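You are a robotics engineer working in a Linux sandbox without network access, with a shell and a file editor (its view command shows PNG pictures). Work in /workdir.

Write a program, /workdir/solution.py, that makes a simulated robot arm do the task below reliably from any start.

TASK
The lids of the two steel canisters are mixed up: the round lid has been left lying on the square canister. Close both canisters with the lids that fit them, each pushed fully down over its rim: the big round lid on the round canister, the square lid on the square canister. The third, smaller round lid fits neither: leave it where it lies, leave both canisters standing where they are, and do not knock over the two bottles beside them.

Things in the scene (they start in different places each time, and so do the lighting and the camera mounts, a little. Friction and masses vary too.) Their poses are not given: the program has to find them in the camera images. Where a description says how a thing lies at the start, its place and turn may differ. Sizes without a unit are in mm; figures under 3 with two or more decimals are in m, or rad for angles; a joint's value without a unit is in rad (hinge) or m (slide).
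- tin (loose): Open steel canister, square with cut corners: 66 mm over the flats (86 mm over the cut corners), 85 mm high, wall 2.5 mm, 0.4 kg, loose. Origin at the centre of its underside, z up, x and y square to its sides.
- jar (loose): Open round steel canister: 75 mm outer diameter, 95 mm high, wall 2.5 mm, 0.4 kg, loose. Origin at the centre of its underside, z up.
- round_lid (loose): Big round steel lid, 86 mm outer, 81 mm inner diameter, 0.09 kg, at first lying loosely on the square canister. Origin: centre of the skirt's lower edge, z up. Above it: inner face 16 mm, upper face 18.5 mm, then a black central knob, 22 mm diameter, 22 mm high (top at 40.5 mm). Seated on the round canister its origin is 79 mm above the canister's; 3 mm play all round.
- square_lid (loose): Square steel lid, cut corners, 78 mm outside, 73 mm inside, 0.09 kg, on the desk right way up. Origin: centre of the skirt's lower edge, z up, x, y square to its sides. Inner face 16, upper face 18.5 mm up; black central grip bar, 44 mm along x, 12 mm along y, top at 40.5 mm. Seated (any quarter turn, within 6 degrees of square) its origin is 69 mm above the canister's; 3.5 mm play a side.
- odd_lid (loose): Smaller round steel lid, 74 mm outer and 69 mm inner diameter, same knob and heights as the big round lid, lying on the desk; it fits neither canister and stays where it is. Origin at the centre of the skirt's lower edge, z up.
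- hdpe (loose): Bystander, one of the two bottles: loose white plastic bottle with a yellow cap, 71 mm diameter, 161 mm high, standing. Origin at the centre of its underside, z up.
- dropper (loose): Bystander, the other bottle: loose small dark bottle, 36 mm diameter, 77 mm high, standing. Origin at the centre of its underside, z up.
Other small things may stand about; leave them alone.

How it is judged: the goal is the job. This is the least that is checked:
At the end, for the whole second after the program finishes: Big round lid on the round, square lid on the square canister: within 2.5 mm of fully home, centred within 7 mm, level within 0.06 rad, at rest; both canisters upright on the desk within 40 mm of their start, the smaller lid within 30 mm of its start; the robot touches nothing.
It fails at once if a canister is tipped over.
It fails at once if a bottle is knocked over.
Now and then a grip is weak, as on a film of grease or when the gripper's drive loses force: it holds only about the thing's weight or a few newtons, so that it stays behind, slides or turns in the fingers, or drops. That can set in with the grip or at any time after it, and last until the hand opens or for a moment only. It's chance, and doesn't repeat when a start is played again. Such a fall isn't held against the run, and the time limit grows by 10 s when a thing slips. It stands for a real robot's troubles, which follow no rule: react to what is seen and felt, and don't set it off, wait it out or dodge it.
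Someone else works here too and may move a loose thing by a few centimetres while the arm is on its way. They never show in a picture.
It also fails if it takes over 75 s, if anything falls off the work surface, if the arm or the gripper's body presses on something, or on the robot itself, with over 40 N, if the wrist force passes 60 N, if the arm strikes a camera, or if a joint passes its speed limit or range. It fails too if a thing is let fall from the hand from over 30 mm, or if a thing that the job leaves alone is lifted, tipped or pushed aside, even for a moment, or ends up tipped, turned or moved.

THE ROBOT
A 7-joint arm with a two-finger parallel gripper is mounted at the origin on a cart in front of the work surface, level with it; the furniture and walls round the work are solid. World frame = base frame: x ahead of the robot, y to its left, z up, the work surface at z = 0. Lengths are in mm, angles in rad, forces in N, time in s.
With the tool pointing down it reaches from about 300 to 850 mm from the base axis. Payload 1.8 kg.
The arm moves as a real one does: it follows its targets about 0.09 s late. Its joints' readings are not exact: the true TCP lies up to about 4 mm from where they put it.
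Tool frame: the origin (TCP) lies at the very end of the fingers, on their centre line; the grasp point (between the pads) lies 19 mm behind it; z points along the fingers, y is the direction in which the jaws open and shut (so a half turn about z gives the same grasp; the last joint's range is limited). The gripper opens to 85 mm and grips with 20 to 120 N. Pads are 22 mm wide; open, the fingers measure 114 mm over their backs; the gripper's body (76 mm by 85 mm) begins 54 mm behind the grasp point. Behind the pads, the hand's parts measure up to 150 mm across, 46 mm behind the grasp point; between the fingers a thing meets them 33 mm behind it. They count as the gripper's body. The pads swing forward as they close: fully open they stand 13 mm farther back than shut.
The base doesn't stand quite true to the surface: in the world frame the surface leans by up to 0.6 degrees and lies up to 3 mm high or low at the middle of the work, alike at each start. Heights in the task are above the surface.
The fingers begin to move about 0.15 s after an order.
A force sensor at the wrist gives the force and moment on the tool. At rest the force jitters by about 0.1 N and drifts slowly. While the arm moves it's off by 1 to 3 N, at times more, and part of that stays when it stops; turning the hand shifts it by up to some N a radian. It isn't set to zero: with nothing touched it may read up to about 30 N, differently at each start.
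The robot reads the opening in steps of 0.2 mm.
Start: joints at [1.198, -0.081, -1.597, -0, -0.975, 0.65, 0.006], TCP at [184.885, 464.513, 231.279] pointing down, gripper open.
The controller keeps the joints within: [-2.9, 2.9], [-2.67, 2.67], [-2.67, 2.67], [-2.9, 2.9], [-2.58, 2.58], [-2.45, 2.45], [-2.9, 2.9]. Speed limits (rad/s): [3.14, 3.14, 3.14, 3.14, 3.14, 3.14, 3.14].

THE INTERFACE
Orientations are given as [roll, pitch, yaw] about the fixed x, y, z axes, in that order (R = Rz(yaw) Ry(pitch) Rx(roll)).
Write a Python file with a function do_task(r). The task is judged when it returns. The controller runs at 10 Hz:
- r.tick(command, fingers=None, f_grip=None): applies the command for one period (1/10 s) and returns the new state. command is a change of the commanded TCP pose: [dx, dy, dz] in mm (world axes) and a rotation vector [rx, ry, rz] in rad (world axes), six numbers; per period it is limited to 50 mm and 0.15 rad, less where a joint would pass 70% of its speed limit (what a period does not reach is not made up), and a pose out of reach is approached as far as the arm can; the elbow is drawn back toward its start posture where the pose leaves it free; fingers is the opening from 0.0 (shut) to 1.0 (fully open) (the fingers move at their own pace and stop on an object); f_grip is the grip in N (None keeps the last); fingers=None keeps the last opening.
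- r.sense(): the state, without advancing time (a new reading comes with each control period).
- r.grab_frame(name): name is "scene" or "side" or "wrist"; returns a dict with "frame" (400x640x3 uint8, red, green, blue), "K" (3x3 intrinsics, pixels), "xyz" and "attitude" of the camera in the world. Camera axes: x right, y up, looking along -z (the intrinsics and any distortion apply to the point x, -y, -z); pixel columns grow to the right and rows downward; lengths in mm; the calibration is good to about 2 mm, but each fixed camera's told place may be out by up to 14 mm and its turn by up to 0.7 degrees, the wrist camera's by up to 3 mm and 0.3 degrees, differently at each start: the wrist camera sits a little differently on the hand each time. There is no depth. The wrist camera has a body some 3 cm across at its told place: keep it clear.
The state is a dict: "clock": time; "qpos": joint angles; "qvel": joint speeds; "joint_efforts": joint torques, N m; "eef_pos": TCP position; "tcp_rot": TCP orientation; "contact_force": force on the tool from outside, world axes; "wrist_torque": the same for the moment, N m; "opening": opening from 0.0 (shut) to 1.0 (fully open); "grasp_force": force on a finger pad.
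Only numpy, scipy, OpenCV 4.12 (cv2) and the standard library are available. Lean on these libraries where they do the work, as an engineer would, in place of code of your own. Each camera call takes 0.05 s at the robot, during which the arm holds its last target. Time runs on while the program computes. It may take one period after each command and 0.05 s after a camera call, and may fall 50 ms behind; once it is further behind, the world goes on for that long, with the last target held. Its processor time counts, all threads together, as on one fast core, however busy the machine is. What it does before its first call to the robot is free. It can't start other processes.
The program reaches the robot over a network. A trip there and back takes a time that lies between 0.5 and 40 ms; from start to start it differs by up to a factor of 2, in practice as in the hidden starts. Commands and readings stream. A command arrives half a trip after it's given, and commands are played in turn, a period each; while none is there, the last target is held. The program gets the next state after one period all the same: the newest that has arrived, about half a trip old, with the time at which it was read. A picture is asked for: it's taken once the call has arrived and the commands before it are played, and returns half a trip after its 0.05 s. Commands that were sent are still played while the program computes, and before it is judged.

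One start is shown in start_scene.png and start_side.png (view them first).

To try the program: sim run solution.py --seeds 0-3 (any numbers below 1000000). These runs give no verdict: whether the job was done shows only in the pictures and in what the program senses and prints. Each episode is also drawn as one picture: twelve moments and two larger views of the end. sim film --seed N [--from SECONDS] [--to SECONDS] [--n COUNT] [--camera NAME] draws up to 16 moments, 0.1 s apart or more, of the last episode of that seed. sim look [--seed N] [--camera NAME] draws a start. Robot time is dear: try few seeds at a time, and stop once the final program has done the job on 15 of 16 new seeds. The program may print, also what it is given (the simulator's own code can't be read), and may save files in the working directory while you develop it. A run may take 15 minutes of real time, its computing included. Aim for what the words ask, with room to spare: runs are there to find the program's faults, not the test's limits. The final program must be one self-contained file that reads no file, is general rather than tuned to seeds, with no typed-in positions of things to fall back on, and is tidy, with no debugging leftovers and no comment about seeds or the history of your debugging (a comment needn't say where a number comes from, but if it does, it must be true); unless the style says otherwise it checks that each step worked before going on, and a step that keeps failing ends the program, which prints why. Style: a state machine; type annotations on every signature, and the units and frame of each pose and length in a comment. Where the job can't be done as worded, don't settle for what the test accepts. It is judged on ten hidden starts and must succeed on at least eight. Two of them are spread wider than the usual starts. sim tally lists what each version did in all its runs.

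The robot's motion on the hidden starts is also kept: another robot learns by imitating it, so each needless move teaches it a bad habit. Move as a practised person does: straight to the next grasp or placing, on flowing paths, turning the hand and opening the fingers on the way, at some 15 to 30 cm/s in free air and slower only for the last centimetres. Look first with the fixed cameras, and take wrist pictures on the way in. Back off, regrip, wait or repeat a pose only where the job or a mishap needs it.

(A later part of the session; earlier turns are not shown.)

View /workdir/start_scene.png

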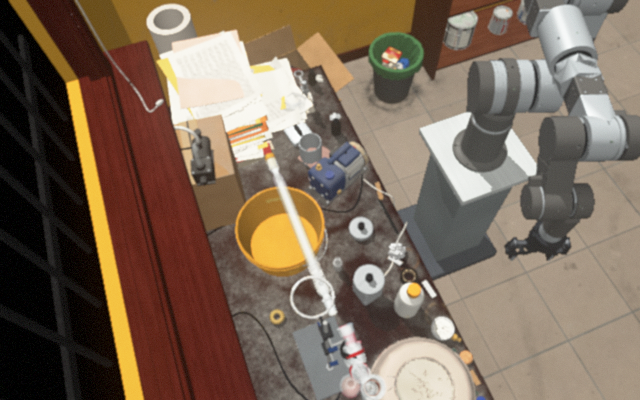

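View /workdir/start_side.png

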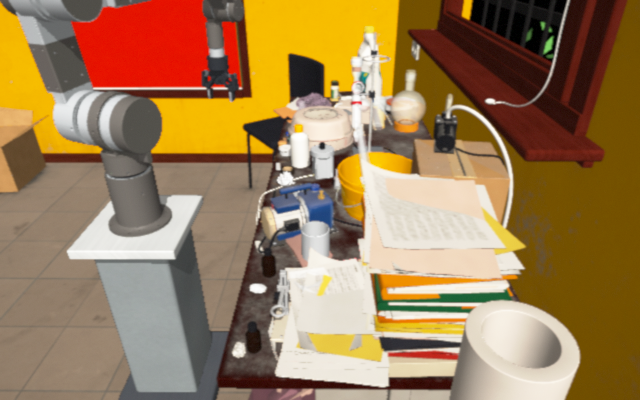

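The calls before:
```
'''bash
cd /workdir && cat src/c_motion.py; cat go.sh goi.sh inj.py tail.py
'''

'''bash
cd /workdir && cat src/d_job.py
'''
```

```text
# ---------------------------------------------------------------------------------------------
# Planning
# ---------------------------------------------------------------------------------------------

PERIOD = 0.1            # of the controller (s)
STROKE = 85.0           # full opening of the jaws (mm)
CRUISE_SPEED = 280.0    # mm/s
TURN_SPEED = 1.3        # rad/s
WRIST_RANGE = 2.72      # most that the hand's yaw may differ from the arm's bearing (rad)
MARGIN = 22.0           # clearance beyond which more is not sought (mm)
UP = np.array([0.0, 0.0, 1.0])


def hand_spheres(opening: float, camera: Array) -> Array:
    """Spheres (x, y, z, radius; mm, tool frame) round the hand, the wrist and the camera."""
    spheres = [[0, 0, -back, 43 if back < 160 else 37] for back in (112, 145, 180, 215, 250, 290, 330)]
    spheres += [[*camera, 22], [*(camera * [0.55, 0.55, 1]), 22]]
    for side in (-1, 1):
        spheres += [[0, side * (opening / 2 + 4), -12, 12], [0, side * (opening / 2 + 6), -34, 14],
                    [0, side * (opening / 2 + 15), -60, 19], [0, side * (opening / 7 + 44), -82, 19]]
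    return np.array(spheres, float)


def lid_spheres(lid: Shape, in_hand: Pose) -> Array:
    """Spheres (mm, tool frame) round the skirt of a lid whose pose in the tool frame is given."""
    rim = cylinder_points(np.zeros(2), lid.radius - 8, 9.0, 9.0)[:24:3]
    return np.c_[transform(in_hand, rim), np.full(len(rim), 10.0)]


def clearance(hands: Array, spheres: Array, blocks: Array) -> Array:
    """Least distance (mm) from the spheres to the blocks, for each Hand in (..., 6)."""
    flat = hands.reshape(-1, 6)
    turns = Rotation.from_euler("xyz", flat[:, 3:]).as_matrix()
    centres = flat[:, None, :3] + spheres[:, :3] @ turns.transpose(0, 2, 1)
    return (distance_to(blocks, centres) - spheres[:, 3]).min(1).reshape(hands.shape[:-1])


def hand_near(poses: Array, yaw: float) -> Array:
    """TCP Poses (..., 4, 4) as Hands (..., 6), their yaws within a half turn of `yaw` (rad)."""
    roll, pitch, turn = Rotation.from_matrix(poses[..., :3, :3]).as_euler("xyz").T
    angles = np.stack([roll % (2 * np.pi), pitch, yaw + wrap(turn - yaw)], -1)
    return np.concatenate([poses[..., :3, 3], angles], -1)


def bearing(places: Array) -> Array:
    """Direction (rad, world) from the base to points or Hands."""
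    return np.arctan2(places[..., 1], places[..., 0])


def backward(hand: Hand) -> Array:
    """Unit vector (world) from the fingertips toward the wrist."""
    return -hand_pose(hand)[:3, 2]


@dataclass
class Straight:
    """A straight piece at one end of a route."""
    direction: Array    # unit, world, pointing away from that end; zero if any will do
    length: float       # mm
    speed: float        # mm/s at that end


class Route:
    """An arch between two straight pieces, shaped to pass the obstacles, and timed."""

    # The numbers that shape an arch: least, most, first guess and its spread.
    FORM = np.array([
        [0.0, 200.0, 55.0, 45.0],       # rise along the leaving direction (mm)
        [8.0, 200.0, 55.0, 40.0],       # rise along the arriving direction (mm)
        [0.1, 0.45, 0.3, 0.1],          # share of the span taken by the first corner
        [0.1, 0.45, 0.3, 0.1],          # and by the second
        [0.0, 120.0, 15.0, 35.0],       # hump of the middle (mm)
        [0.0, 80.0, 5.0, 30.0],         # bow toward the base (mm)
        [0.0, 220.0, 5.0, 45.0],        # swerve to come in with the camera ahead (mm)
        [0.03, 0.45, 0.08, 0.15],       # share of the length before the hand starts to turn
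        [0.0, 1.2, 0.2, 0.5],           # how far a slanting rise is set upright
    ])
    BASIS = BSpline([0, 0, 0, 0.2, 0.5, 0.8, 1, 1, 1], np.eye(6), 2)

    def __init__(self, start: Hand, leave: Straight, goal: Hand, arrive: Straight,
                 room: Callable[[Array], Array], sight: Callable[[Array], Array] | None = None) -> None:
        """For Hands, `room` gives their clearance (mm), `sight` the share of the target in view."""
        self.start, self.leave, self.goal, self.arrive = start, leave, goal, arrive
        self.room, self.sight = room, sight
        least, most, mean, deviation = self.FORM.T
        random = np.random.default_rng(0)
        elite = np.array([mean, mean, mean])
        elite[1, [0, 4]] = 0                    # straight on
        elite[2, [1, 3, 6]] = 60, 0.15, 170     # well behind the camera
        for count in (48, 32, 32, 24):      # cross-entropy search
            forms = np.vstack([elite[:3], np.clip(random.normal(mean, deviation, (count, len(mean))), least, most)])
            elite = forms[np.argsort(self.costs(forms))[:5]]
            mean, deviation = (elite.mean(0) + elite[0]) / 2, 0.4 * deviation + 0.5 * elite.std(0)
        arch = self.arches(elite[:1], 60)[0]
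        self.hands = np.vstack([np.linspace(start, arch[0], 8)[:-1], arch,
                                np.linspace(arch[-1], goal, 8)[1:]])
        self.schedule(leave.speed, arrive.speed)

    def arches(self, forms: Array, count: int) -> Array:
        """Hands (forms, count, 6) along the arches; the hand has turned well before the end."""
        rise_out, rise_back, corner_out, corner_back, hump, bow, swerve, wait, upright = forms.T[..., None]
        first = self.start[:3] + self.leave.direction * self.leave.length
        last = self.goal[:3] + self.arrive.direction * self.arrive.length
        inward = -np.r_[(first + last)[:2], 0.0] / np.linalg.norm((first + last)[:2])
        behind = -np.array([np.cos(self.goal[5]), np.sin(self.goal[5]), 0.0])
        out = self.leave.direction * (1 - upright * [1, 1, 0] * (self.leave.length > 0))
        a, b = first + rise_out * out, last + rise_back * self.arrive.direction
        middle = hump * UP + bow * inward
        polygons = np.stack(np.broadcast_arrays(
            first, a, a + corner_out * (b - a) + middle + swerve / 2 * behind,
            b - corner_back * (b - a) + middle + swerve * behind, b, last), 1)
        points = self.BASIS(np.linspace(0, 1, count)) @ polygons
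        run = np.cumsum(np.linalg.norm(np.diff(points, axis=1, prepend=points[:, :1]), axis=2), 1)
        share = np.clip((run / (run[:, -1:] + 1e-6) - wait) / (0.8 - wait), 0, 1)[..., None]
        return np.concatenate([points, self.start[3:] + share * (self.goal[3:] - self.start[3:])], 2)

    def costs(self, forms: Array) -> Array:
        """Length (mm) plus charges for bends, for want of room and for want of a view."""
        hands = self.arches(forms, 20)
        steps = np.diff(hands, axis=1)
        lengths = np.linalg.norm(steps[..., :3], axis=2) + 1e-6
        each = np.ones((len(steps), 1, 1))
        headings = np.concatenate([each * self.leave.direction, steps[..., :3] / lengths[..., None],
                                   -each * self.arrive.direction], 1)
        spans = np.pad(lengths, ((0, 0), (1, 1)), constant_values=15.0)
        spans = (spans[:, 1:] + spans[:, :-1]) / 2
        bends = (np.diff(headings, axis=1) ** 2).sum(2) / (spans + 2)
        bends[:, [0, -1]] *= [self.leave.direction.any(), self.arrive.direction.any()]
        lack = np.maximum(MARGIN - self.room(hands), 0)
        cost = np.hypot(lengths, 0.5 * CRUISE_SPEED / TURN_SPEED * steps[..., 5]).sum(1) + 1200 * bends.sum(1)
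        cost += (0.02 * lack ** 2 * (1 + (lack / 16) ** 2) * spans).sum(1)
        if self.sight:
            # A picture tells the more, the nearer to the goal's place and turn it is taken.
            far = np.linalg.norm((hands - self.goal) * [1, 1, 1, 0, 0, 130], axis=2)
            worth = np.interp(self.sight(hands), (0.15, 0.65), (0, 1))
            cost -= (worth * (400 + 600 * np.exp(-(far / 210) ** 2))).max(1)
        return cost

    def schedule(self, first_speed: float, last_speed: float) -> None:
        steps = np.diff(self.hands, axis=0)
        lengths = np.linalg.norm(steps[:, :3], axis=1)
        run = np.r_[0.0, np.cumsum(lengths)]
        self.left = run[-1] - run       # path length to go (mm)
        speed = np.minimum(np.sqrt(first_speed ** 2 + 1200 * run),
                           np.sqrt(last_speed ** 2 + 250 * self.left + 2.5 * self.left ** 2))
        speed = np.minimum((speed[1:] + speed[:-1]) / 2, CRUISE_SPEED)
        durations = np.maximum(lengths / speed, np.linalg.norm(steps[:, 3:], axis=1) / TURN_SPEED)
        self.times = np.r_[0.0, np.cumsum(durations + 1e-6)]

    def at(self, time: float) -> Hand:
        return np.array([np.interp(time, self.times, column) for column in self.hands.T])

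    def left_at(self, time: float) -> float:
        return float(np.interp(time, self.times, self.left))


# ---------------------------------------------------------------------------------------------
# The arm
# ---------------------------------------------------------------------------------------------

HOME = np.array([184.885, 464.513, 231.279, np.pi, 0.0, 1.192])     # the commanded Hand at the start
GRIP_FORCE = 45.0       # N


class Arm:
    """Streams smoothed TCP targets to the robot, and takes its pictures."""

    def __init__(self, robot: Any) -> None:
        self.robot = robot
        self.state: dict[str, Any] = robot.sense()
        self.command: Hand = HOME.copy()
        self.references: deque[Hand] = deque([HOME.copy()] * 3, maxlen=3)
        self.forces: deque[Array] = deque([self.state["contact_force"]], maxlen=9)
        self.grip_forces: deque[float] = deque([0.0, 0.0], maxlen=2)
        self.jaws = STROKE      # commanded opening (mm)
        self.lens = View(robot.grab_frame("wrist"))
        self.mount: Pose = np.eye(4)    # wrist camera in the tool frame
        self.read_mount(self.lens)

    @property
    def reference(self) -> Hand:
        """The newest target, which the smoothed command follows."""
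        return self.references[-1]

    @property
    def opening(self) -> float:
        """Measured opening of the jaws (mm)."""
        return float(self.state["opening"]) * STROKE

    @property
    def tcp(self) -> Pose:
        """Measured TCP pose."""
        return make_pose(self.state["eef_pos"], self.state["tcp_rot"])

    def step(self, reference: Hand | None = None) -> None:
        """One control period toward the reference; without one, toward the last."""
        self.references.append(self.reference if reference is None else reference.copy())
        target = np.mean(self.references, axis=0)
        change = displacement(hand_pose(self.command), hand_pose(target))
        self.state = self.robot.tick(change.tolist(), fingers=self.jaws / STROKE, f_grip=GRIP_FORCE)
        self.command = target
        self.forces.append(self.state["contact_force"])
        self.grip_forces.append(self.state["grasp_force"])

    def halt(self, position: Array) -> None:
        """Make this nearby position (mm, world) the target at once, without smoothing."""
        self.references.extend([np.r_[position, self.command[3:]]] * 3)

    def read_mount(self, view: View) -> None:
        """Learn where the wrist camera sits from a picture taken at rest."""
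        self.state = self.robot.sense()
        self.mount = np.linalg.inv(self.tcp) @ view.camera

    def look(self) -> tuple[View, Pose]:
        """A wrist picture with the hand marked as hidden, and the TCP pose at which it was taken."""
        view = View(self.robot.grab_frame("wrist"))
        tcp = view.camera @ np.linalg.inv(self.mount)
        hide_hand(view, tcp, self.opening)
        return view, tcp


def hide_hand(view: View, tcp: Pose, opening: float) -> None:
    """Mark what the fingers, `opening` mm apart, and their links cover in a wrist picture."""
    for side in (-1, 1):
        pad = (side * (opening / 2 - 1), side * (opening / 2 + 10))
        view.hide(transform(tcp, box_points((-12, 11), pad, (-55, 0))), 6)
    view.hide(transform(tcp, box_points((-20, 13), (-80, 80), (-100, -54))), 7)


def hide_lid(view: View, lid: Shape, pose: Pose) -> None:
    corners = lid.outline.corners
    view.hide(transform(pose, np.vstack([np.c_[corners, np.full(len(corners), z)]
                                         for z in (0.0, LID_FACE)])), 4)


def hide_tube(view: View) -> None:
    """Mark what the glass tube covers; it passes above everything that lies on the desk."""
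    x, y, z, _, _, _, half_length, _, radius = GLASS_TUBE
    ends = np.array([-0.75, 0.75]) * radius
    tube = box_points(x + ends, y + np.linspace(-1, 1, 12) * (half_length + radius), z + ends)
    ahead = tube[transform(view.to_camera, tube)[:, 2] > 40]
    if len(ahead):
        view.hide(ahead, 3)


cd /workdir; sh build.sh; sim run dev.py --seeds $1 > log.txt; grep -v drawn log.txt | sed 's/(forces smoothed.*limit)//'; for f in $(grep -o 'data/r_.*pkl' log.txt); do echo == $f; python3 -c "
import pickle,sys
print('\n'.join(e for e in pickle.load(open('$f','rb'))['ev']))" | grep -vE "${2:-XXX}"; done
cd /workdir; sh build.sh; (cat dev.py; sed "s/@@/$2/" inj.py) > devi.py; sim run devi.py --seeds $1 > log.txt; grep -v drawn log.txt | sed 's/(forces smoothed.*limit)//'; for f in $(grep -o 'data/r_.*pkl' log.txt); do echo == $f; python3 -c "
import pickle,sys
print('\n'.join(e for e in pickle.load(open('$f','rb'))['ev']))" | grep -vE "${3:-XXX}"; done

# ---- fault injection
FAULTS=@@
_S={'n':0,'carry':0,'open':0}
_c=Job.carry
def _carry(s):
    k=(s.lid.name.split()[0]); _S['n']=0; _S['f']=FAULTS.pop(k,None); _S['w']=s.width
    return _c(s)
Job.carry=_carry
_tk=_R.tick
def _tick(s,c,fingers=None,f_grip=None):
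    f=_S.get('f'); _S['n']+=1
    if isinstance(f,int) and f<=_S['n']<f+2: fingers=(_S['w']+6)/85
    return _tk(s,c,fingers,f_grip)
_R.tick=_tick
_g=Job.goal
def _goal(s,t,o,y):
    h=_g(s,t,o,y)
    if _S.get('f')=='aim' and not t.grip: h[0]+=7
    return h
Job.goal=_goal

# ---- dev logging
import pickle,time as _t
np.set_printoptions(precision=2,suppress=True,linewidth=200)
LOG={'ticks':[],'frames':[],'ev':[]}
class _R:
    def __init__(s,r): s.r=r; s.t=0
    def sense(s): return s.r.sense()
    def tick(s,c,fingers=None,f_grip=None):
        st=s.r.tick(c,fingers=fingers,f_grip=f_grip); s.t=st['clock']; LOG['ticks'].append((c,fingers,st)); return st
    def grab_frame(s,n):
        f=s.r.grab_frame(n); f['name']=n; f['t']=s.t; f['draw']=[]; LOG['frames'].append(f); return f
def _p(p): return '%s rpy%s'%(p[:3,3].round(1),Rotation.from_matrix(p[:3,:3]).as_euler('xyz',degrees=True).round(1))
def _wrap(cls,name,after):
    o=getattr(cls,name)
    def f(self,*a,**k):
        v=o(self,*a,**k); after(self,v,*a); return v
    setattr(cls,name,f)
def _say(*a): LOG['ev'].append('%.2f '%RR.t+' '.join(str(x) for x in a))
def _tr(s,v,view,tcp,sh):
    e=s.things[sh].estimate; _say('  f%d track'%(len(LOG['frames'])-1),sh.name,v,_p(e.pose),'q%.2f seen%.2f'%(e.quality,e.seen),'sd',np.sqrt(np.diag(e.covariance))[:3].round(1),'tcp',tcp[:3,3].round())
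    LOG['frames'][-1]['draw'].append((sh.name,e.pose.copy(),v)); LOG['frames'][-1]['clear']=np.packbits(view.clear)
_fit=fit;_LF=[None]
def fit(*a,**k):
    _LF[0]=_fit(*a,**k); return _LF[0]
def _he(s,v,view,tcp):
    e=_LF[0]; _say('  f%d held'%(len(LOG['frames'])-1),_p(np.diag([1,-1,-1,1])@s.in_hand),'q%.2f seen%.2f'%(e.quality,e.seen))
    LOG['frames'][-1]['draw'].append((s.lid.name,tcp@s.in_hand,e.quality>.5))
def _ho(s,v,l,c):
    e=s.bench.things[l].estimate
    _say('  f%d home'%(len(LOG['frames'])-1),l.name,v,_p(e.pose),'rel',(e.pose[:3,3]-s.bench.things[c].pose[:3,3]-[0,0,c.top-16]).round(1),'q%.2f seen%.2f'%(e.quality,e.seen)); LOG['frames'][-1]['draw'].append((l.name,e.pose.copy(),v))
def _se(s,v,view,sh):
    _say('  f%d search'%(len(LOG['frames'])-1),sh.name,v and (_p(v.pose),round(v.quality,2),round(v.seen,2)))
    if v: LOG['frames'][-1]['draw'].append((sh.name,v.pose.copy(),True))
def _pl(s,r,t,*a):
    _say('plan',t.name,r.goal,'w%.0f skew %.1f crowd %.0f'%(s.width,s.option.skew,s.crowding(t,r.goal[None],s.width)[0]),'len %.0f T %.1f top %.0f'%(r.left[0],r.times[-1],r.hands[:,2].max()),'minclear %.0f'%s.room(r.hands[8:-8]).min())
_wrap(Bench,'read_tin_turn',lambda s,v,sc:(_say('  tin turn',_p(s.things[TIN].pose))))
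_wrap(Bench,'track',_tr);_wrap(Job,'measure_held_lid',_he);_wrap(Job,'is_home',_ho);_wrap(Job,'plan',_pl);_wrap(Bench,'search',_se)
for _n in ('reach','grasp','carry','seat','release','withdraw','find'):
    _wrap(Job,_n,lambda s,v,_n=_n:_say(_n.upper(),'->',v.name,'tcp',s.arm.tcp[:3,3].round(1),'err',(s.arm.tcp[:3,3]-s.arm.command[:3]).round(1),'open %.1f'%s.arm.opening))
_dt=do_task
_mi=Mishap.__init__
def _m(s,*a): _mi(s,*a); _say('MISHAP',str(s))
Mishap.__init__=_m
def do_task(r):
    global RR
    RR=_R(r); name='/workdir/data/r_%d.pkl'%(_t.time_ns()//1000000%10**9)
    try: _dt(RR)
    finally:
        print(name); pickle.dump(LOG,open(name,'wb'))
```

```text
# ---------------------------------------------------------------------------------------------
# What is known about the things
# ---------------------------------------------------------------------------------------------

GOOD_FIT = 0.5          # quality from which a fit is believed
STILL_THERE = 0.35      # quality that shows a thing has not moved, though too low to refine it
SEARCH_REACH = 70.0     # how far from where it was a thing is looked for on the way in (mm)


@dataclass
class Thing:
    shape: Shape
    estimate: Estimate
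    seen_from: Pose | None = None   # TCP pose of the last wrist picture that showed it

    @property
    def pose(self) -> Pose:
        return self.estimate.pose

    def blocks(self) -> list[Array]:
        x, y, z = self.pose[:3, 3]
        if self.shape.period:
            half = self.shape.outline.points.max() - 4
            body = block(x, y, 0, z + self.shape.top, 4, half, half, yaw_of(self.pose))
        else:
            body = block(x, y, 0, z + self.shape.top, self.shape.radius)
        if not self.shape.grip:
            return [body]
        return [body, block(x, y, 0, z + GRIP_TOP, self.shape.grip.points.max())]


def aligned(pose: Pose, shape: Shape, like: Pose) -> Pose:
    """Of the poses in which the shape looks the same, the one turned most like `like`."""
    turn = yaw_of(like) - yaw_of(pose)
    if shape.period:
        turn -= wrap(turn, shape.period)
    return pose @ make_pose((0, 0, 0), (0, 0, turn))


def loose_prior(shape: Shape, pose: Pose, height: float, tilt: float) -> Estimate:
    """A prior that leaves the place and the turn to the picture."""
    return Estimate(pose, spread(15, height, tilt, 0.3 if shape.period else 0.001))


class Bench:
    """The things' poses (world), kept up to date from the pictures."""

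    def __init__(self, scene: View, side: View) -> None:
        poses, self.white_bottle, self.dark_bottle = survey(scene, side)
        poses[TIN] = make_pose([*poses[ROUND_LID][:2, 3], 0.0])
        self.things = {shape: Thing(shape, loose_prior(shape, pose, 3.5, 0.008))
                       for shape, pose in poses.items()}
        self.things[ROUND_LID].estimate = loose_prior(ROUND_LID, poses[ROUND_LID], 3.5, 0.03)
        self.tin_covered = True     # the square canister is known only by the round lid on it
        self.white_bottle_checked = False
        self.scene_shift: Array | None = None   # wrist camera's places less the scene camera's (mm)

    def obstacles(self, *leave_out: Shape) -> Array:
        blocks = list(FIXTURES)
        for shape, thing in self.things.items():
            if shape not in leave_out:
                blocks += thing.blocks()
        if self.white_bottle is not None:
            doubt = 2.0 if self.white_bottle_checked else 12.0
            blocks += [block(*self.white_bottle, 0, 138, WHITE_BOTTLE[0] + doubt),
                       block(*self.white_bottle, 0, WHITE_BOTTLE[1], 20 + doubt)]
        blocks.append(block(*self.dark_bottle, 0, DARK_BOTTLE[1], DARK_BOTTLE[0] + 4))
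        return np.array(blocks)

    def check_white_bottle(self, view: View) -> None:
        if self.white_bottle is None:
            return
        cap = view.project(np.r_[self.white_bottle, WHITE_BOTTLE[1]])
        if sample(view.clear, cap[None])[0]:
            place = find_white_bottle(view, around(self.white_bottle, SEARCH_REACH))
            if place is not None:
                self.white_bottle, self.white_bottle_checked = place, True

    def is_plausible(self, view: View, shape: Shape, pose: Pose) -> bool:
        """False for a fit that lies below the desk or on some other thing, or is a lid with no grip."""
        others = [self.things[s].pose[:2, 3] for s in ((ODD_LID,) if shape.grip else (JAR, TIN, ODD_LID))
                  if s is not shape and pose[2, 3] < 10]
        if self.white_bottle is not None:
            others.append(self.white_bottle)
        return (pose[2, 3] > -15 and all(np.linalg.norm(pose[:2, 3] - xy) > 35 for xy in others)
                and shows_grip(view, shape, pose))

    def best_of(self, view: View, shape: Shape, fits: list[Estimate]) -> Estimate | None:
        """The most convincing of these fits, if any is; one that shows little counts for less."""
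        fits = [e for e in fits if e.quality > GOOD_FIT + 0.6 * max(0.0, 0.5 - e.seen)
                and self.is_plausible(view, shape, e.pose)]
        return max(fits, key=lambda e: e.quality + 0.3 * min(e.seen, 0.7), default=None)

    def track(self, view: View, tcp: Pose, shape: Shape) -> bool:
        """Look for the thing near where it was and refine its pose; False if it is not seen."""
        thing = self.things[shape]
        old = thing.estimate
        covariance = old.covariance.copy()
        if thing.seen_from is not None:
            # The errors of the mount and of the joint readings change as the hand moves and turns.
            moved = displacement(thing.seen_from, tcp)
            drift = 0.3 + 0.012 * np.linalg.norm(moved[:3]) + 3 * np.linalg.norm(moved[3:])
            covariance += spread(drift, drift, 0.002, 0.01 if shape.period else 0.0)
        height, tilt = np.sqrt(np.diag(covariance)[2:4])
        starts = [old.pose]
        for pose in candidates(view, shape, around(old.pose[:2, 3], SEARCH_REACH), old.pose[2, 3], 3):
            step = displacement(old.pose, aligned(pose, shape, old.pose)) * [1, 1, 0, 0, 0, 1]
            if np.linalg.norm(step[:2]) > 2.5 or abs(step[5]) > 0.15:
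                starts.append(displaced(old.pose, step))
        new = self.best_of(view, shape, [fit(view, shape, pose, loose_prior(shape, pose, height, tilt))
                                         for pose in starts])
        if new is None:
            return thing.seen_from is not None and judge(view, shape, old.pose)[0] > STILL_THERE
        if thing.seen_from is not None and gap(new.pose, old.pose) < 5 and (
                abs(displacement(old.pose, new.pose)[5]) < 0.1):
            new = fit(view, shape, new.pose, Estimate(old.pose, covariance), (2.0,))
        if self.scene_shift is None:
            self.correct_scene(new.pose[:2, 3] - old.pose[:2, 3])
        if shape is ROUND_LID and self.tin_covered:
            self.things[TIN].pose[:2, 3] = new.pose[:2, 3]
        thing.estimate, thing.seen_from = new, tcp
        return True

    def read_tin_turn(self, scene: View) -> None:
        """Take the square canister's turn from the scene camera, now that it is uncovered."""
        tin = self.things[TIN]
        area = around(tin.pose[:2, 3] - self.scene_shift, 35.0)
        fits = [fit(scene, TIN, pose, loose_prior(TIN, pose, 1.0, 0.005), (2.5, 1.5))
                for pose in candidates(scene, TIN, area, 0.0, 3)]
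        best = max(fits, key=lambda e: e.quality, default=None)
        if best is not None and best.quality > STILL_THERE:
            tin.pose[:3, :3] = level(best.pose)[:3, :3]

    def correct_scene(self, shift: Array) -> None:
        """Move all that only the scene camera has placed by that camera's error (mm, world)."""
        self.scene_shift = shift * min(1.0, 25 / (np.linalg.norm(shift) + 1e-9))
        for thing in self.things.values():
            thing.pose[:2, 3] += self.scene_shift
        self.dark_bottle = self.dark_bottle + self.scene_shift
        if self.white_bottle is not None and not self.white_bottle_checked:
            self.white_bottle = self.white_bottle + self.scene_shift

    def search(self, view: View, shape: Shape) -> Estimate | None:
        """Look for a thing anywhere in a picture; a lid may lie tilted, and on top of something."""
        area = np.clip(around(view.camera[:2, 3], 300.0), *WORK_AREA)
        if not shape.grip:
            return self.best_of(view, shape, [fit(view, shape, pose, loose_prior(shape, pose, 3.5, 0.008))
                                              for pose in candidates(view, shape, area, 0.0, 6)])
        fits = [fit(view, shape, pose, loose_prior(shape, pose, 20.0, 0.25), (12.0, 8.0, 6.0, 4.0, 3.0, 2.0))
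                for z in (-15.0, 10.0, 35.0, 70.0, 90.0, 115.0)     # mm
                for pose in candidates(view, shape, area, z, 4)]
        supports = self.obstacles(shape)
        return self.best_of(view, shape, [
            e for e in fits if e.quality > 0.6 and e.seen > 0.6 and tilt_of(e.pose) < 0.8
            and (e.pose[2, 3] < 40 or distance_to(supports, e.pose[:3, 3]) < 25)])


# ---------------------------------------------------------------------------------------------
# The job
# ---------------------------------------------------------------------------------------------

PAIRS = ((ROUND_LID, JAR), (SQUARE_LID, TIN))   # in this order: the round lid covers the square canister
TIME_LIMIT = 72.0       # s
MAX_TRIES = 4           # for each thing, of each kind of mishap
TIP_GAP = 5.0           # between the fingertips and a lid's upper face (mm)
JAW_PLAY = 24.0         # opening beyond the width of the knob or bar (mm)
RELEASE_PLAY = 14.0     # the same on letting go (mm)
HOVER = 7.0             # skirt above the rim where the descent by feel begins (mm)
PRESS_FORCE = 4.0       # on a lid that bears on its canister (N)
BUMP_FORCE = 14.0       # a sudden force that stops a move (N)
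PICTURE_LAG = 2 * PERIOD    # a picture shows the hand about this far behind the newest target (s)
FREE = Straight(np.zeros(3), 0.0, 60.0)     # a route's end at rest in free air


class State(Enum):
    REACH = auto()      # to the lid
    GRASP = auto()
    CARRY = auto()      # to just above the canister's rim
    SEAT = auto()       # down over the rim, by feel
    RELEASE = auto()
    WITHDRAW = auto()
    FIND = auto()       # take a fresh look at a thing after a mishap
    DONE = auto()


class GiveUp(Exception):
    """A step keeps failing."""


class Mishap(Exception):
    """A step went wrong with this thing; the job resumes in the given state."""

    def __init__(self, shape: Shape, what: str, resume: State = State.FIND) -> None:
        super().__init__(f"the {shape.name} {what}")
        self.shape, self.resume = shape, resume


@dataclass(eq=False)
class Option:
    """One way to hold the hand relative to a thing."""
    offset: Pose        # for a grasp the TCP in the lid's frame; for a placing the lid in the canister's
    width: float = 0.0  # of the knob or bar between the jaws (mm); 0 for a placing
    cost: float = 0.0
    lean: float = 0.0   # of the hand about the jaws' axis (rad)
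    skew: float = 0.0   # by which the shutting jaws turn the lid (rad)


def grasp_options(lid: Shape) -> list[Option]:
    """Grasps of the knob or bar: any turn that suits it, upright or leaning about the jaws' axis.

    Across the bar the jaws may come in a little askew, and turn the lid square as they shut.
    """
    options = []
    turns = np.arange(4) * np.pi / 2 if lid.period else np.arange(16) * np.pi / 8
    leans = (0.0, 0.17, -0.17, 0.3, -0.3, 0.42, -0.42, 0.54, -0.54)[:9 if lid.period else 7]
    for turn in turns:
        width = 2 * float((lid.grip.points @ [-np.sin(turn), np.cos(turn)]).max())
        for lean, skew in product(leans, (0.0, 0.3, -0.3) if width < 15 else (0.0,)):
            # The pads reach 7 mm beyond the point at which they meet the middle of the knob or bar.
            height = LID_FACE + TIP_GAP + 11 * abs(np.sin(lean)) + 7 * np.cos(lean)
            offset = make_pose((0, 0, height), (np.pi, lean, turn + skew)) @ make_pose((0, 0, 7))
            options.append(Option(offset, width, 90 * abs(lean) + 80 * abs(skew) + 15 * (width > 30), lean, skew))
    return options


def seat_options(canister: Shape) -> list[Option]:
    """The turns in which a lid fits, its skirt HOVER above the rim."""
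    turns = np.arange(4) * np.pi / 2 if canister.period else np.arange(24) * np.pi / 12
    return [Option(make_pose((0, 0, canister.top + HOVER), (0, 0, turn))) for turn in turns]


GRASPS = {lid: grasp_options(lid) for lid, _ in PAIRS}
SEATS = {canister: seat_options(canister) for _, canister in PAIRS}


class Job:
    """The state machine. A state's method does its step, checks it and returns the next state."""

    def __init__(self, robot: Any) -> None:
        scene, side = (View(robot.grab_frame(name)) for name in ("scene", "side"))
        self.bench = Bench(scene, side)
        self.arm = Arm(robot)
        self.todo = list(PAIRS)
        self.in_hand: Pose | None = None    # the held lid in the tool frame
        self.width = 0.0                    # of the knob or bar being gripped (mm)
        self.option = GRASPS[ROUND_LID][0]   # the grasp or placing being made
        self.bumped: list[Option] = []      # those that met something on the way
        self.grip_faltered = False          # since the held lid was last measured
        self.exit = FREE                    # how the next route has to leave
        self.unchecked: tuple[Shape, Shape] | None = None   # a lid let go but not yet seen in place
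        self.missing = ROUND_LID            # what FIND looks for

    @property
    def lid(self) -> Shape:
        return self.todo[0][0]

    @property
    def canister(self) -> Shape:
        return self.todo[0][1]

    @property
    def holding(self) -> bool:
        return self.in_hand is not None

    def run(self) -> None:
        steps = {State.REACH: self.reach, State.GRASP: self.grasp, State.CARRY: self.carry,
                 State.SEAT: self.seat, State.RELEASE: self.release, State.WITHDRAW: self.withdraw,
                 State.FIND: self.find}
        mishaps: Counter[str] = Counter()
        state = State.REACH
        while state is not State.DONE:
            if self.arm.state["clock"] > TIME_LIMIT:
                raise GiveUp("out of time")
            try:
                state = steps[state]()
            except Mishap as mishap:
                print(f"{self.arm.state['clock']:.1f} s: {mishap}.")
                mishaps[str(mishap)] += 1
                if mishaps[str(mishap)] >= MAX_TRIES:
                    raise GiveUp(f"{mishap} {MAX_TRIES} times") from None
                self.missing, state = mishap.shape, mishap.resume

    # -- States ---------------------------------------------------------------------------------

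    def reach(self) -> State:
        """Go to the lid, opening the jaws and turning the hand on the way."""
        self.travel(self.lid)
        return State.GRASP

    def grasp(self) -> State:
        """Close the jaws, and check that the knob or bar is between them."""
        arm = self.arm
        arm.jaws = 0.0
        for count in range(15):
            before = arm.opening
            arm.step()
            if count >= 3 and (arm.state["grasp_force"] > GRIP_FORCE / 2 or abs(before - arm.opening) < 0.5):
                break
        if abs(arm.opening - self.width) > 5.0:
            self.let_go()
            raise Mishap(self.lid, "was not caught")
        if arm.state["grasp_force"] < GRIP_FORCE / 4:
            self.let_go()
            raise Mishap(self.lid, "was gripped too weakly", State.GRASP)
< truncated lines 305-390 >
...ling -----------------------------------------------------------------------------

    def travel(self, target: Shape) -> None:
        """Move to a grasp or a placing, correcting the route from wrist pictures on the way."""
        arm = self.arm
        leave, self.exit = self.exit, FREE
        route = self.plan(target, leave)
        looks = self.look_times(target, route)
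        check = self.check_time(route)
        time, correction, wanted = 0.0, np.zeros(6), np.zeros(6)
        misses, confirmed = 0, False
        while time < route.times[-1]:
            if not looks and not confirmed or misses > (1 if looks else 0):
                raise Mishap(target, "was not seen on the way in")
            remainder = wanted - correction
            correction += remainder / max(1.0, np.linalg.norm(remainder / np.repeat([10, 0.04], 3)))
            if route.left_at(time + PERIOD) > 25 or np.allclose(correction, wanted):
                time += PERIOD
            self.guarded_step(route.at(time) + correction, target)
            if not self.holding and (confirmed or route.left[0] - route.left_at(time) > 3 * leave.length):
                arm.jaws = self.width + JAW_PLAY
            if self.unchecked:
                if time >= check:
                    self.check_last_lid()
                continue
            if looks and time >= looks[0]:
                looks.pop(0)
                seen, in_view = self.observe(target)
                misses, confirmed = (0, True) if seen else (misses + in_view, confirmed)
            elif self.grip_faltered:
                self.wrist_view()
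            else:
                continue
            wanted = self.goal(target, self.option.offset, route.goal[5]) - route.goal
            if np.linalg.norm(wanted[:3]) > 14 or np.linalg.norm(wanted[3:]) > 0.15:
                motion = arm.references[-1][:3] - arm.references[-2][:3]
                speed = float(np.linalg.norm(motion)) + 1e-6
                route = self.plan(target, Straight(motion / speed, 0.0, max(speed / PERIOD, 60.0)))
                looks = self.look_times(target, route)
                time, correction, wanted = 0.0, np.zeros(6), np.zeros(6)

    def guarded_step(self, reference: Hand, target: Shape) -> None:
        """One period of a move, watching the grip and the wrist force."""
        arm = self.arm
        usual = np.median(arm.forces, axis=0)
        arm.step(reference)
        self.feel_grip()
        push = arm.state["contact_force"] - usual
        if np.linalg.norm(push) > max(BUMP_FORCE, np.linalg.norm(arm.forces[-2] - usual) + 3):
            arm.halt(arm.state["eef_pos"] + 5 * push / np.linalg.norm(push))
            arm.step()
            self.bumped.append(self.option)
            self.exit = Straight(UP if self.holding else backward(arm.command), 30.0, 60.0)
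            raise Mishap(target, "was not reached without a bump")

    def goal(self, target: Shape, offsets: Array, yaw: float) -> Array:
        """The Hands for Option offsets (..., 4, 4), their yaws near `yaw` (rad)."""
        pose = self.bench.things[target].pose
        if target.grip:
            return hand_near((pose if tilt_of(pose) > 0.06 else level(pose)) @ offsets, yaw)
        return hand_near(level(pose) @ offsets @ np.linalg.inv(self.in_hand), yaw)

    def room(self, hands: Array) -> Array:
        """Clearance (mm) of Hands (..., 6), with the held lid or else open for the next grip."""
        spheres = hand_spheres(self.width + (0 if self.holding else JAW_PLAY), self.arm.mount[:3, 3])
        if self.holding:
            spheres = np.vstack([spheres, lid_spheres(self.lid, self.in_hand)])
        return clearance(hands, spheres, self.bench.obstacles(self.lid))

    def crowding(self, target: Shape, hands: Array, width: float) -> Array:
        """Cost of want of room, or of wrist range, for grasping or placing with these Hands (n, 6).

        `width` is that of the knob or bar between the jaws (mm).
        """
        if target.grip:
            ways = -Rotation.from_euler("xyz", hands[:, 3:]).as_matrix()[:, :, 2]
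            depths, opening = np.array([0, 25, 50, 90]), width + JAW_PLAY   # mm
        else:
            ways = np.tile(UP, (len(hands), 1))
            depths, opening = np.array([-HOVER - LID_DEPTH, 0, 25, 60]), width + RELEASE_PLAY   # mm
        approaches = hands[:, None] + depths[:, None] * np.pad(ways, ((0, 0), (0, 3)))[:, None]
        things = self.bench.things
        beneath = [shape for shape in (JAR, TIN) if gap(things[shape].pose, things[target].pose) < 45]
        rooms = clearance(approaches, hand_spheres(opening, self.arm.mount[:3, 3]),
                          self.bench.obstacles(self.lid, *beneath))
        room = (rooms + [0, 0, 3, 12]).min(1)   # mm; a route can bend away from the far end
        out_of_range = np.abs(hands[:, 5] - bearing(hands)) > WRIST_RANGE
        return 1.2 * np.maximum(18 - room, 0) + 8 * np.maximum(7 - room, 0) + 1e4 * out_of_range

    def placing_crowding(self, grasp: Option) -> float:
        """The least crowding at the canister for a lid held with this grasp."""
        pose = level(self.bench.things[self.canister].pose)
        seats = np.array([seat.offset for seat in SEATS[self.canister]])
        hands = hand_near(pose @ seats @ grasp.offset, bearing(pose[:3, 3]))
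        return float(self.crowding(self.canister, hands, grasp.width).min())

    def choose(self, target: Shape, start: Hand) -> tuple[Option, Hand]:
        """The grasp or placing that best combines room round the hand, little turning and a view."""
        options = GRASPS[target] if target.grip else SEATS[target]
        place = self.bench.things[target].pose[:3, 3]
        hands = self.goal(target, np.array([option.offset for option in options]), bearing(place))
        cost = np.array([option.cost - 15 * (option is self.option) + 80 * self.bumped.count(option)
                         for option in options])
        widths = np.array([option.width or self.width for option in options]).round()
        for width in np.unique(widths):
            cost[widths == width] += self.crowding(target, hands[widths == width], width)
        cost += 7 * (hands[:, 5] - start[5]) ** 2 + 3 * (hands[:, 5] - bearing(hands)) ** 2
        # The camera sits on the hand's x side: ahead of the fingers it sees the target longest.
        way = place[:2] - start[:2]
        leading = np.c_[np.cos(hands[:, 5]), np.sin(hands[:, 5])] @ way / max(np.linalg.norm(way), 120.0)
        if target.grip:
            by_lean = {option.lean: option for option in options if not option.skew}
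            later = {lean: self.placing_crowding(option) for lean, option in by_lean.items()}
            cost += 10 * np.maximum(-leading, 0) + [0.7 * later[option.lean] for option in options]
        else:
            cost += 30 * np.maximum(-leading, 0) - 22 * leading
        return options[cost.argmin()], hands[cost.argmin()]

    def plan(self, target: Shape, leave: Straight) -> Route:
        """Choose how to grasp or place, and the route there from the newest target."""
        start = self.arm.reference
        self.option, goal = self.choose(target, start)
        self.width = self.option.width or self.width
        arrive = Straight(backward(goal), 26.0, 45.0) if target.grip else Straight(UP, 18.0, 40.0)
        return Route(start, leave, goal, arrive, self.room, partial(self.sight, target))

    def move_to(self, goal: Hand) -> None:
        """Move to a pose in free air and stop there."""
        leave, self.exit = self.exit, FREE
        route = Route(self.arm.reference, leave, goal, FREE, self.room)
        for time in np.arange(PERIOD, route.times[-1] + 3 * PERIOD, PERIOD):
            self.guarded_step(route.at(time), self.missing)

    def lookouts(self, shape: Shape) -> list[Hand]:
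        """Hands from which the wrist camera sees a thing's last place, and then the whole desk."""
        here, place = self.arm.reference, self.bench.things[shape].pose[:3, 3]
        angles = here[3:] if self.holding else np.array([np.pi, 0.0, here[5]])
        camera = make_pose((0, 0, 0), angles)[:2, :3] @ self.arm.mount[:3, 3]
        near = np.array([[*(place[:2] - share * camera - [pull, 0]), place[2] + shape.top + rise, *angles]
                         for rise in (100, 150, 200, 260) for pull in (0, 70, 130) for share in (0.3, 0.9)])
        near = near[(self.room(near) > 15) & (self.sight(shape, near) > 0.8)
                    & (np.hypot(near[:, 0], near[:, 1]) > 330)
                    & (np.abs(angles[2] - bearing(near)) < WRIST_RANGE)]
        first = sorted(near, key=lambda hand: np.linalg.norm(hand[:3] - here[:3]))[:1]
        stops = sorted((280.0, 40.0, -180.0), key=lambda y: abs(y - place[1]))
        return first + [np.array([500.0, y, 290.0, *angles[:2], 0.0]) for y in stops]

    # -- Seeing and feeling ---------------------------------------------------------------------

    def sight(self, shape: Shape, hands: Array) -> Array:
        """The share of a thing's upper edge that the wrist camera would see from Hands (..., 6)."""
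        lens = self.arm.lens
        tcp = lens.camera @ np.linalg.inv(self.arm.mount)
        lens.unhide()
        hide_hand(lens, tcp, self.width + (0 if self.holding else JAW_PLAY))
        if self.holding:
            hide_lid(lens, self.lid, tcp @ self.in_hand)
        rim = cylinder_points(np.zeros(2), shape.outline.points.max(), shape.top, shape.top)[:24]
        flat = hands.reshape(-1, 6)
        turns = Rotation.from_euler("xyz", flat[:, 3:]).as_matrix()
        in_tool = (rim + self.bench.things[shape].pose[:3, 3] - flat[:, None, :3]) @ turns
        return sample(lens.clear, lens.project(transform(tcp, in_tool))).mean(1).reshape(hands.shape[:-1])

    def look_times(self, target: Shape, route: Route) -> list[float]:
        """When to take pictures: as the target first shows well, as it last does, and in between."""
        times = np.arange(2.5 * PERIOD, route.times[-1] + PERIOD, PERIOD) + PERIOD / 2
        shares = self.sight(target, np.array([route.at(time - PICTURE_LAG) for time in times]))
        shares *= [50 < route.left_at(time - PICTURE_LAG) < 290 for time in times]
        good = list(times[shares >= np.clip(shares.max(), 0.25, 0.5)] - PERIOD / 2)
        if len(good) < 4:
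            return good[-1:]
        return [good[0], good[len(good) // 2], good[-1]] if len(good) > 6 else [good[0], good[-1]]

    def check_time(self, route: Route) -> float:
        """When the lid just let go shows best, early on the route that leaves it."""
        if not self.unchecked:
            return 0.0
        times = np.arange(2, 8) * PERIOD
        shares = self.sight(self.unchecked[0], np.array([route.at(time - PICTURE_LAG) for time in times]))
        return float(times[np.minimum(shares, 0.8).argmax()]) - PERIOD / 2

    def wrist_view(self) -> tuple[View, Pose]:
        """A wrist picture and its TCP pose; a held lid is measured in it, then marked as hiding."""
        view, tcp = self.arm.look()
        if self.holding:
            self.measure_held_lid(view, tcp)
            hide_lid(view, self.lid, tcp @ self.in_hand)
        hide_tube(view)
        return view, tcp

    def observe(self, target: Shape) -> tuple[bool, bool]:
        """Take a picture on the way in: whether it shows the target, and whether it should."""
        view, tcp = self.wrist_view()
        bench = self.bench
        seen = bench.track(view, tcp, target)
        bench.check_white_bottle(view)
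        return seen, trace(view, target, bench.things[target].pose).seen > 0.45

    def measure_held_lid(self, view: View, tcp: Pose) -> None:
        """Update the lid's pose in the hand; it can slide along the pads and swing between them."""
        self.grip_faltered = False
        to_world = np.kron(np.eye(2), tcp[:3, :3])
        fits = []
        for slide, swing in ((0, 0), (10, 0), (4, 0.2), (4, -0.2)):     # mm, rad; tool frame
            start = tcp @ make_pose((0, 0, slide), (0, swing, 0)) @ self.in_hand
            doubt = np.square([3, 2, 6, 0.005, 0.1 if fits else 0.02, 0.03 if self.lid.period else 0.001])
            prior = Estimate(start, to_world @ np.diag(doubt) @ to_world.T)
            fits.append(fit(view, self.lid, start, prior, (10.0, 6.0, 3.0, 2.0)))
            if fits[0].quality > 0.6:
                break
        best = max(fits, key=lambda e: e.quality + 0.1 * (e is fits[0]))
        if best.quality > GOOD_FIT:
            self.in_hand = np.linalg.inv(tcp) @ best.pose

    def feel_grip(self) -> None:
        """Notice a grip that falters, and one that has lost its lid."""
        if not self.holding:
            return
        arm = self.arm
        if arm.opening < self.width - 5.0:
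            self.bench.things[self.lid].pose[:3, 3] = [*arm.tcp[:2, 3], self.support_height()]
            self.let_go()
            self.exit = Straight(backward(arm.command), 10.0, 60.0)
            raise Mishap(self.lid, "slipped out of the hand")
        before, now = arm.grip_forces
        self.grip_faltered |= abs(now - before) > GRIP_FORCE / 3 and now > before

    def support_height(self) -> float:
        """Height (mm, world) of what lies under the hand: a canister's rim, or else the desk."""
        return max([shape.top for shape in (JAR, TIN)
                    if gap(self.bench.things[shape].pose, self.arm.tcp) < 45], default=0.0)

    def let_go(self) -> None:
        """Open the jaws until they are clear of the knob or bar."""
        arm = self.arm
        arm.jaws = self.width + RELEASE_PLAY
        self.in_hand, self.grip_faltered = None, False
        for _ in range(10):
            arm.step()
            if arm.opening > self.width + 6:
                break
        self.exit = Straight(backward(arm.command), 24.0, 80.0)

    def is_home(self, shape: Shape, below: Shape) -> bool:
        """Whether the lid, as last seen, sits level, centred and low on its canister."""
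        lid, canister = self.bench.things[shape].pose, self.bench.things[below].pose
        proud = lid[2, 3] - canister[2, 3] - (below.top - LID_DEPTH)
        return abs(proud) < 8.5 and tilt_of(lid) < 0.09 and gap(lid, canister) < 15

    def check_last_lid(self) -> None:
        """Look at the lid just let go; if it is not home, it is next again."""
        (shape, below), self.unchecked = self.unchecked, None
        lid = self.bench.things[shape]
        view, lid.seen_from = self.wrist_view()
        lid.estimate = fit(view, shape, lid.pose, loose_prior(shape, lid.pose, 6.0, 0.03), (10.0, 6.0, 3.0, 2.0))
        if lid.estimate.quality < GOOD_FIT or not self.is_home(shape, below):
            self.todo.insert(0, (shape, below))
            raise Mishap(shape, "was not seen home")


def do_task(r: Any) -> None:
    try:
        Job(r).run()
        print("Both canisters are closed.")
    except GiveUp as reason:
        print(f"Giving up: {reason}.")
```

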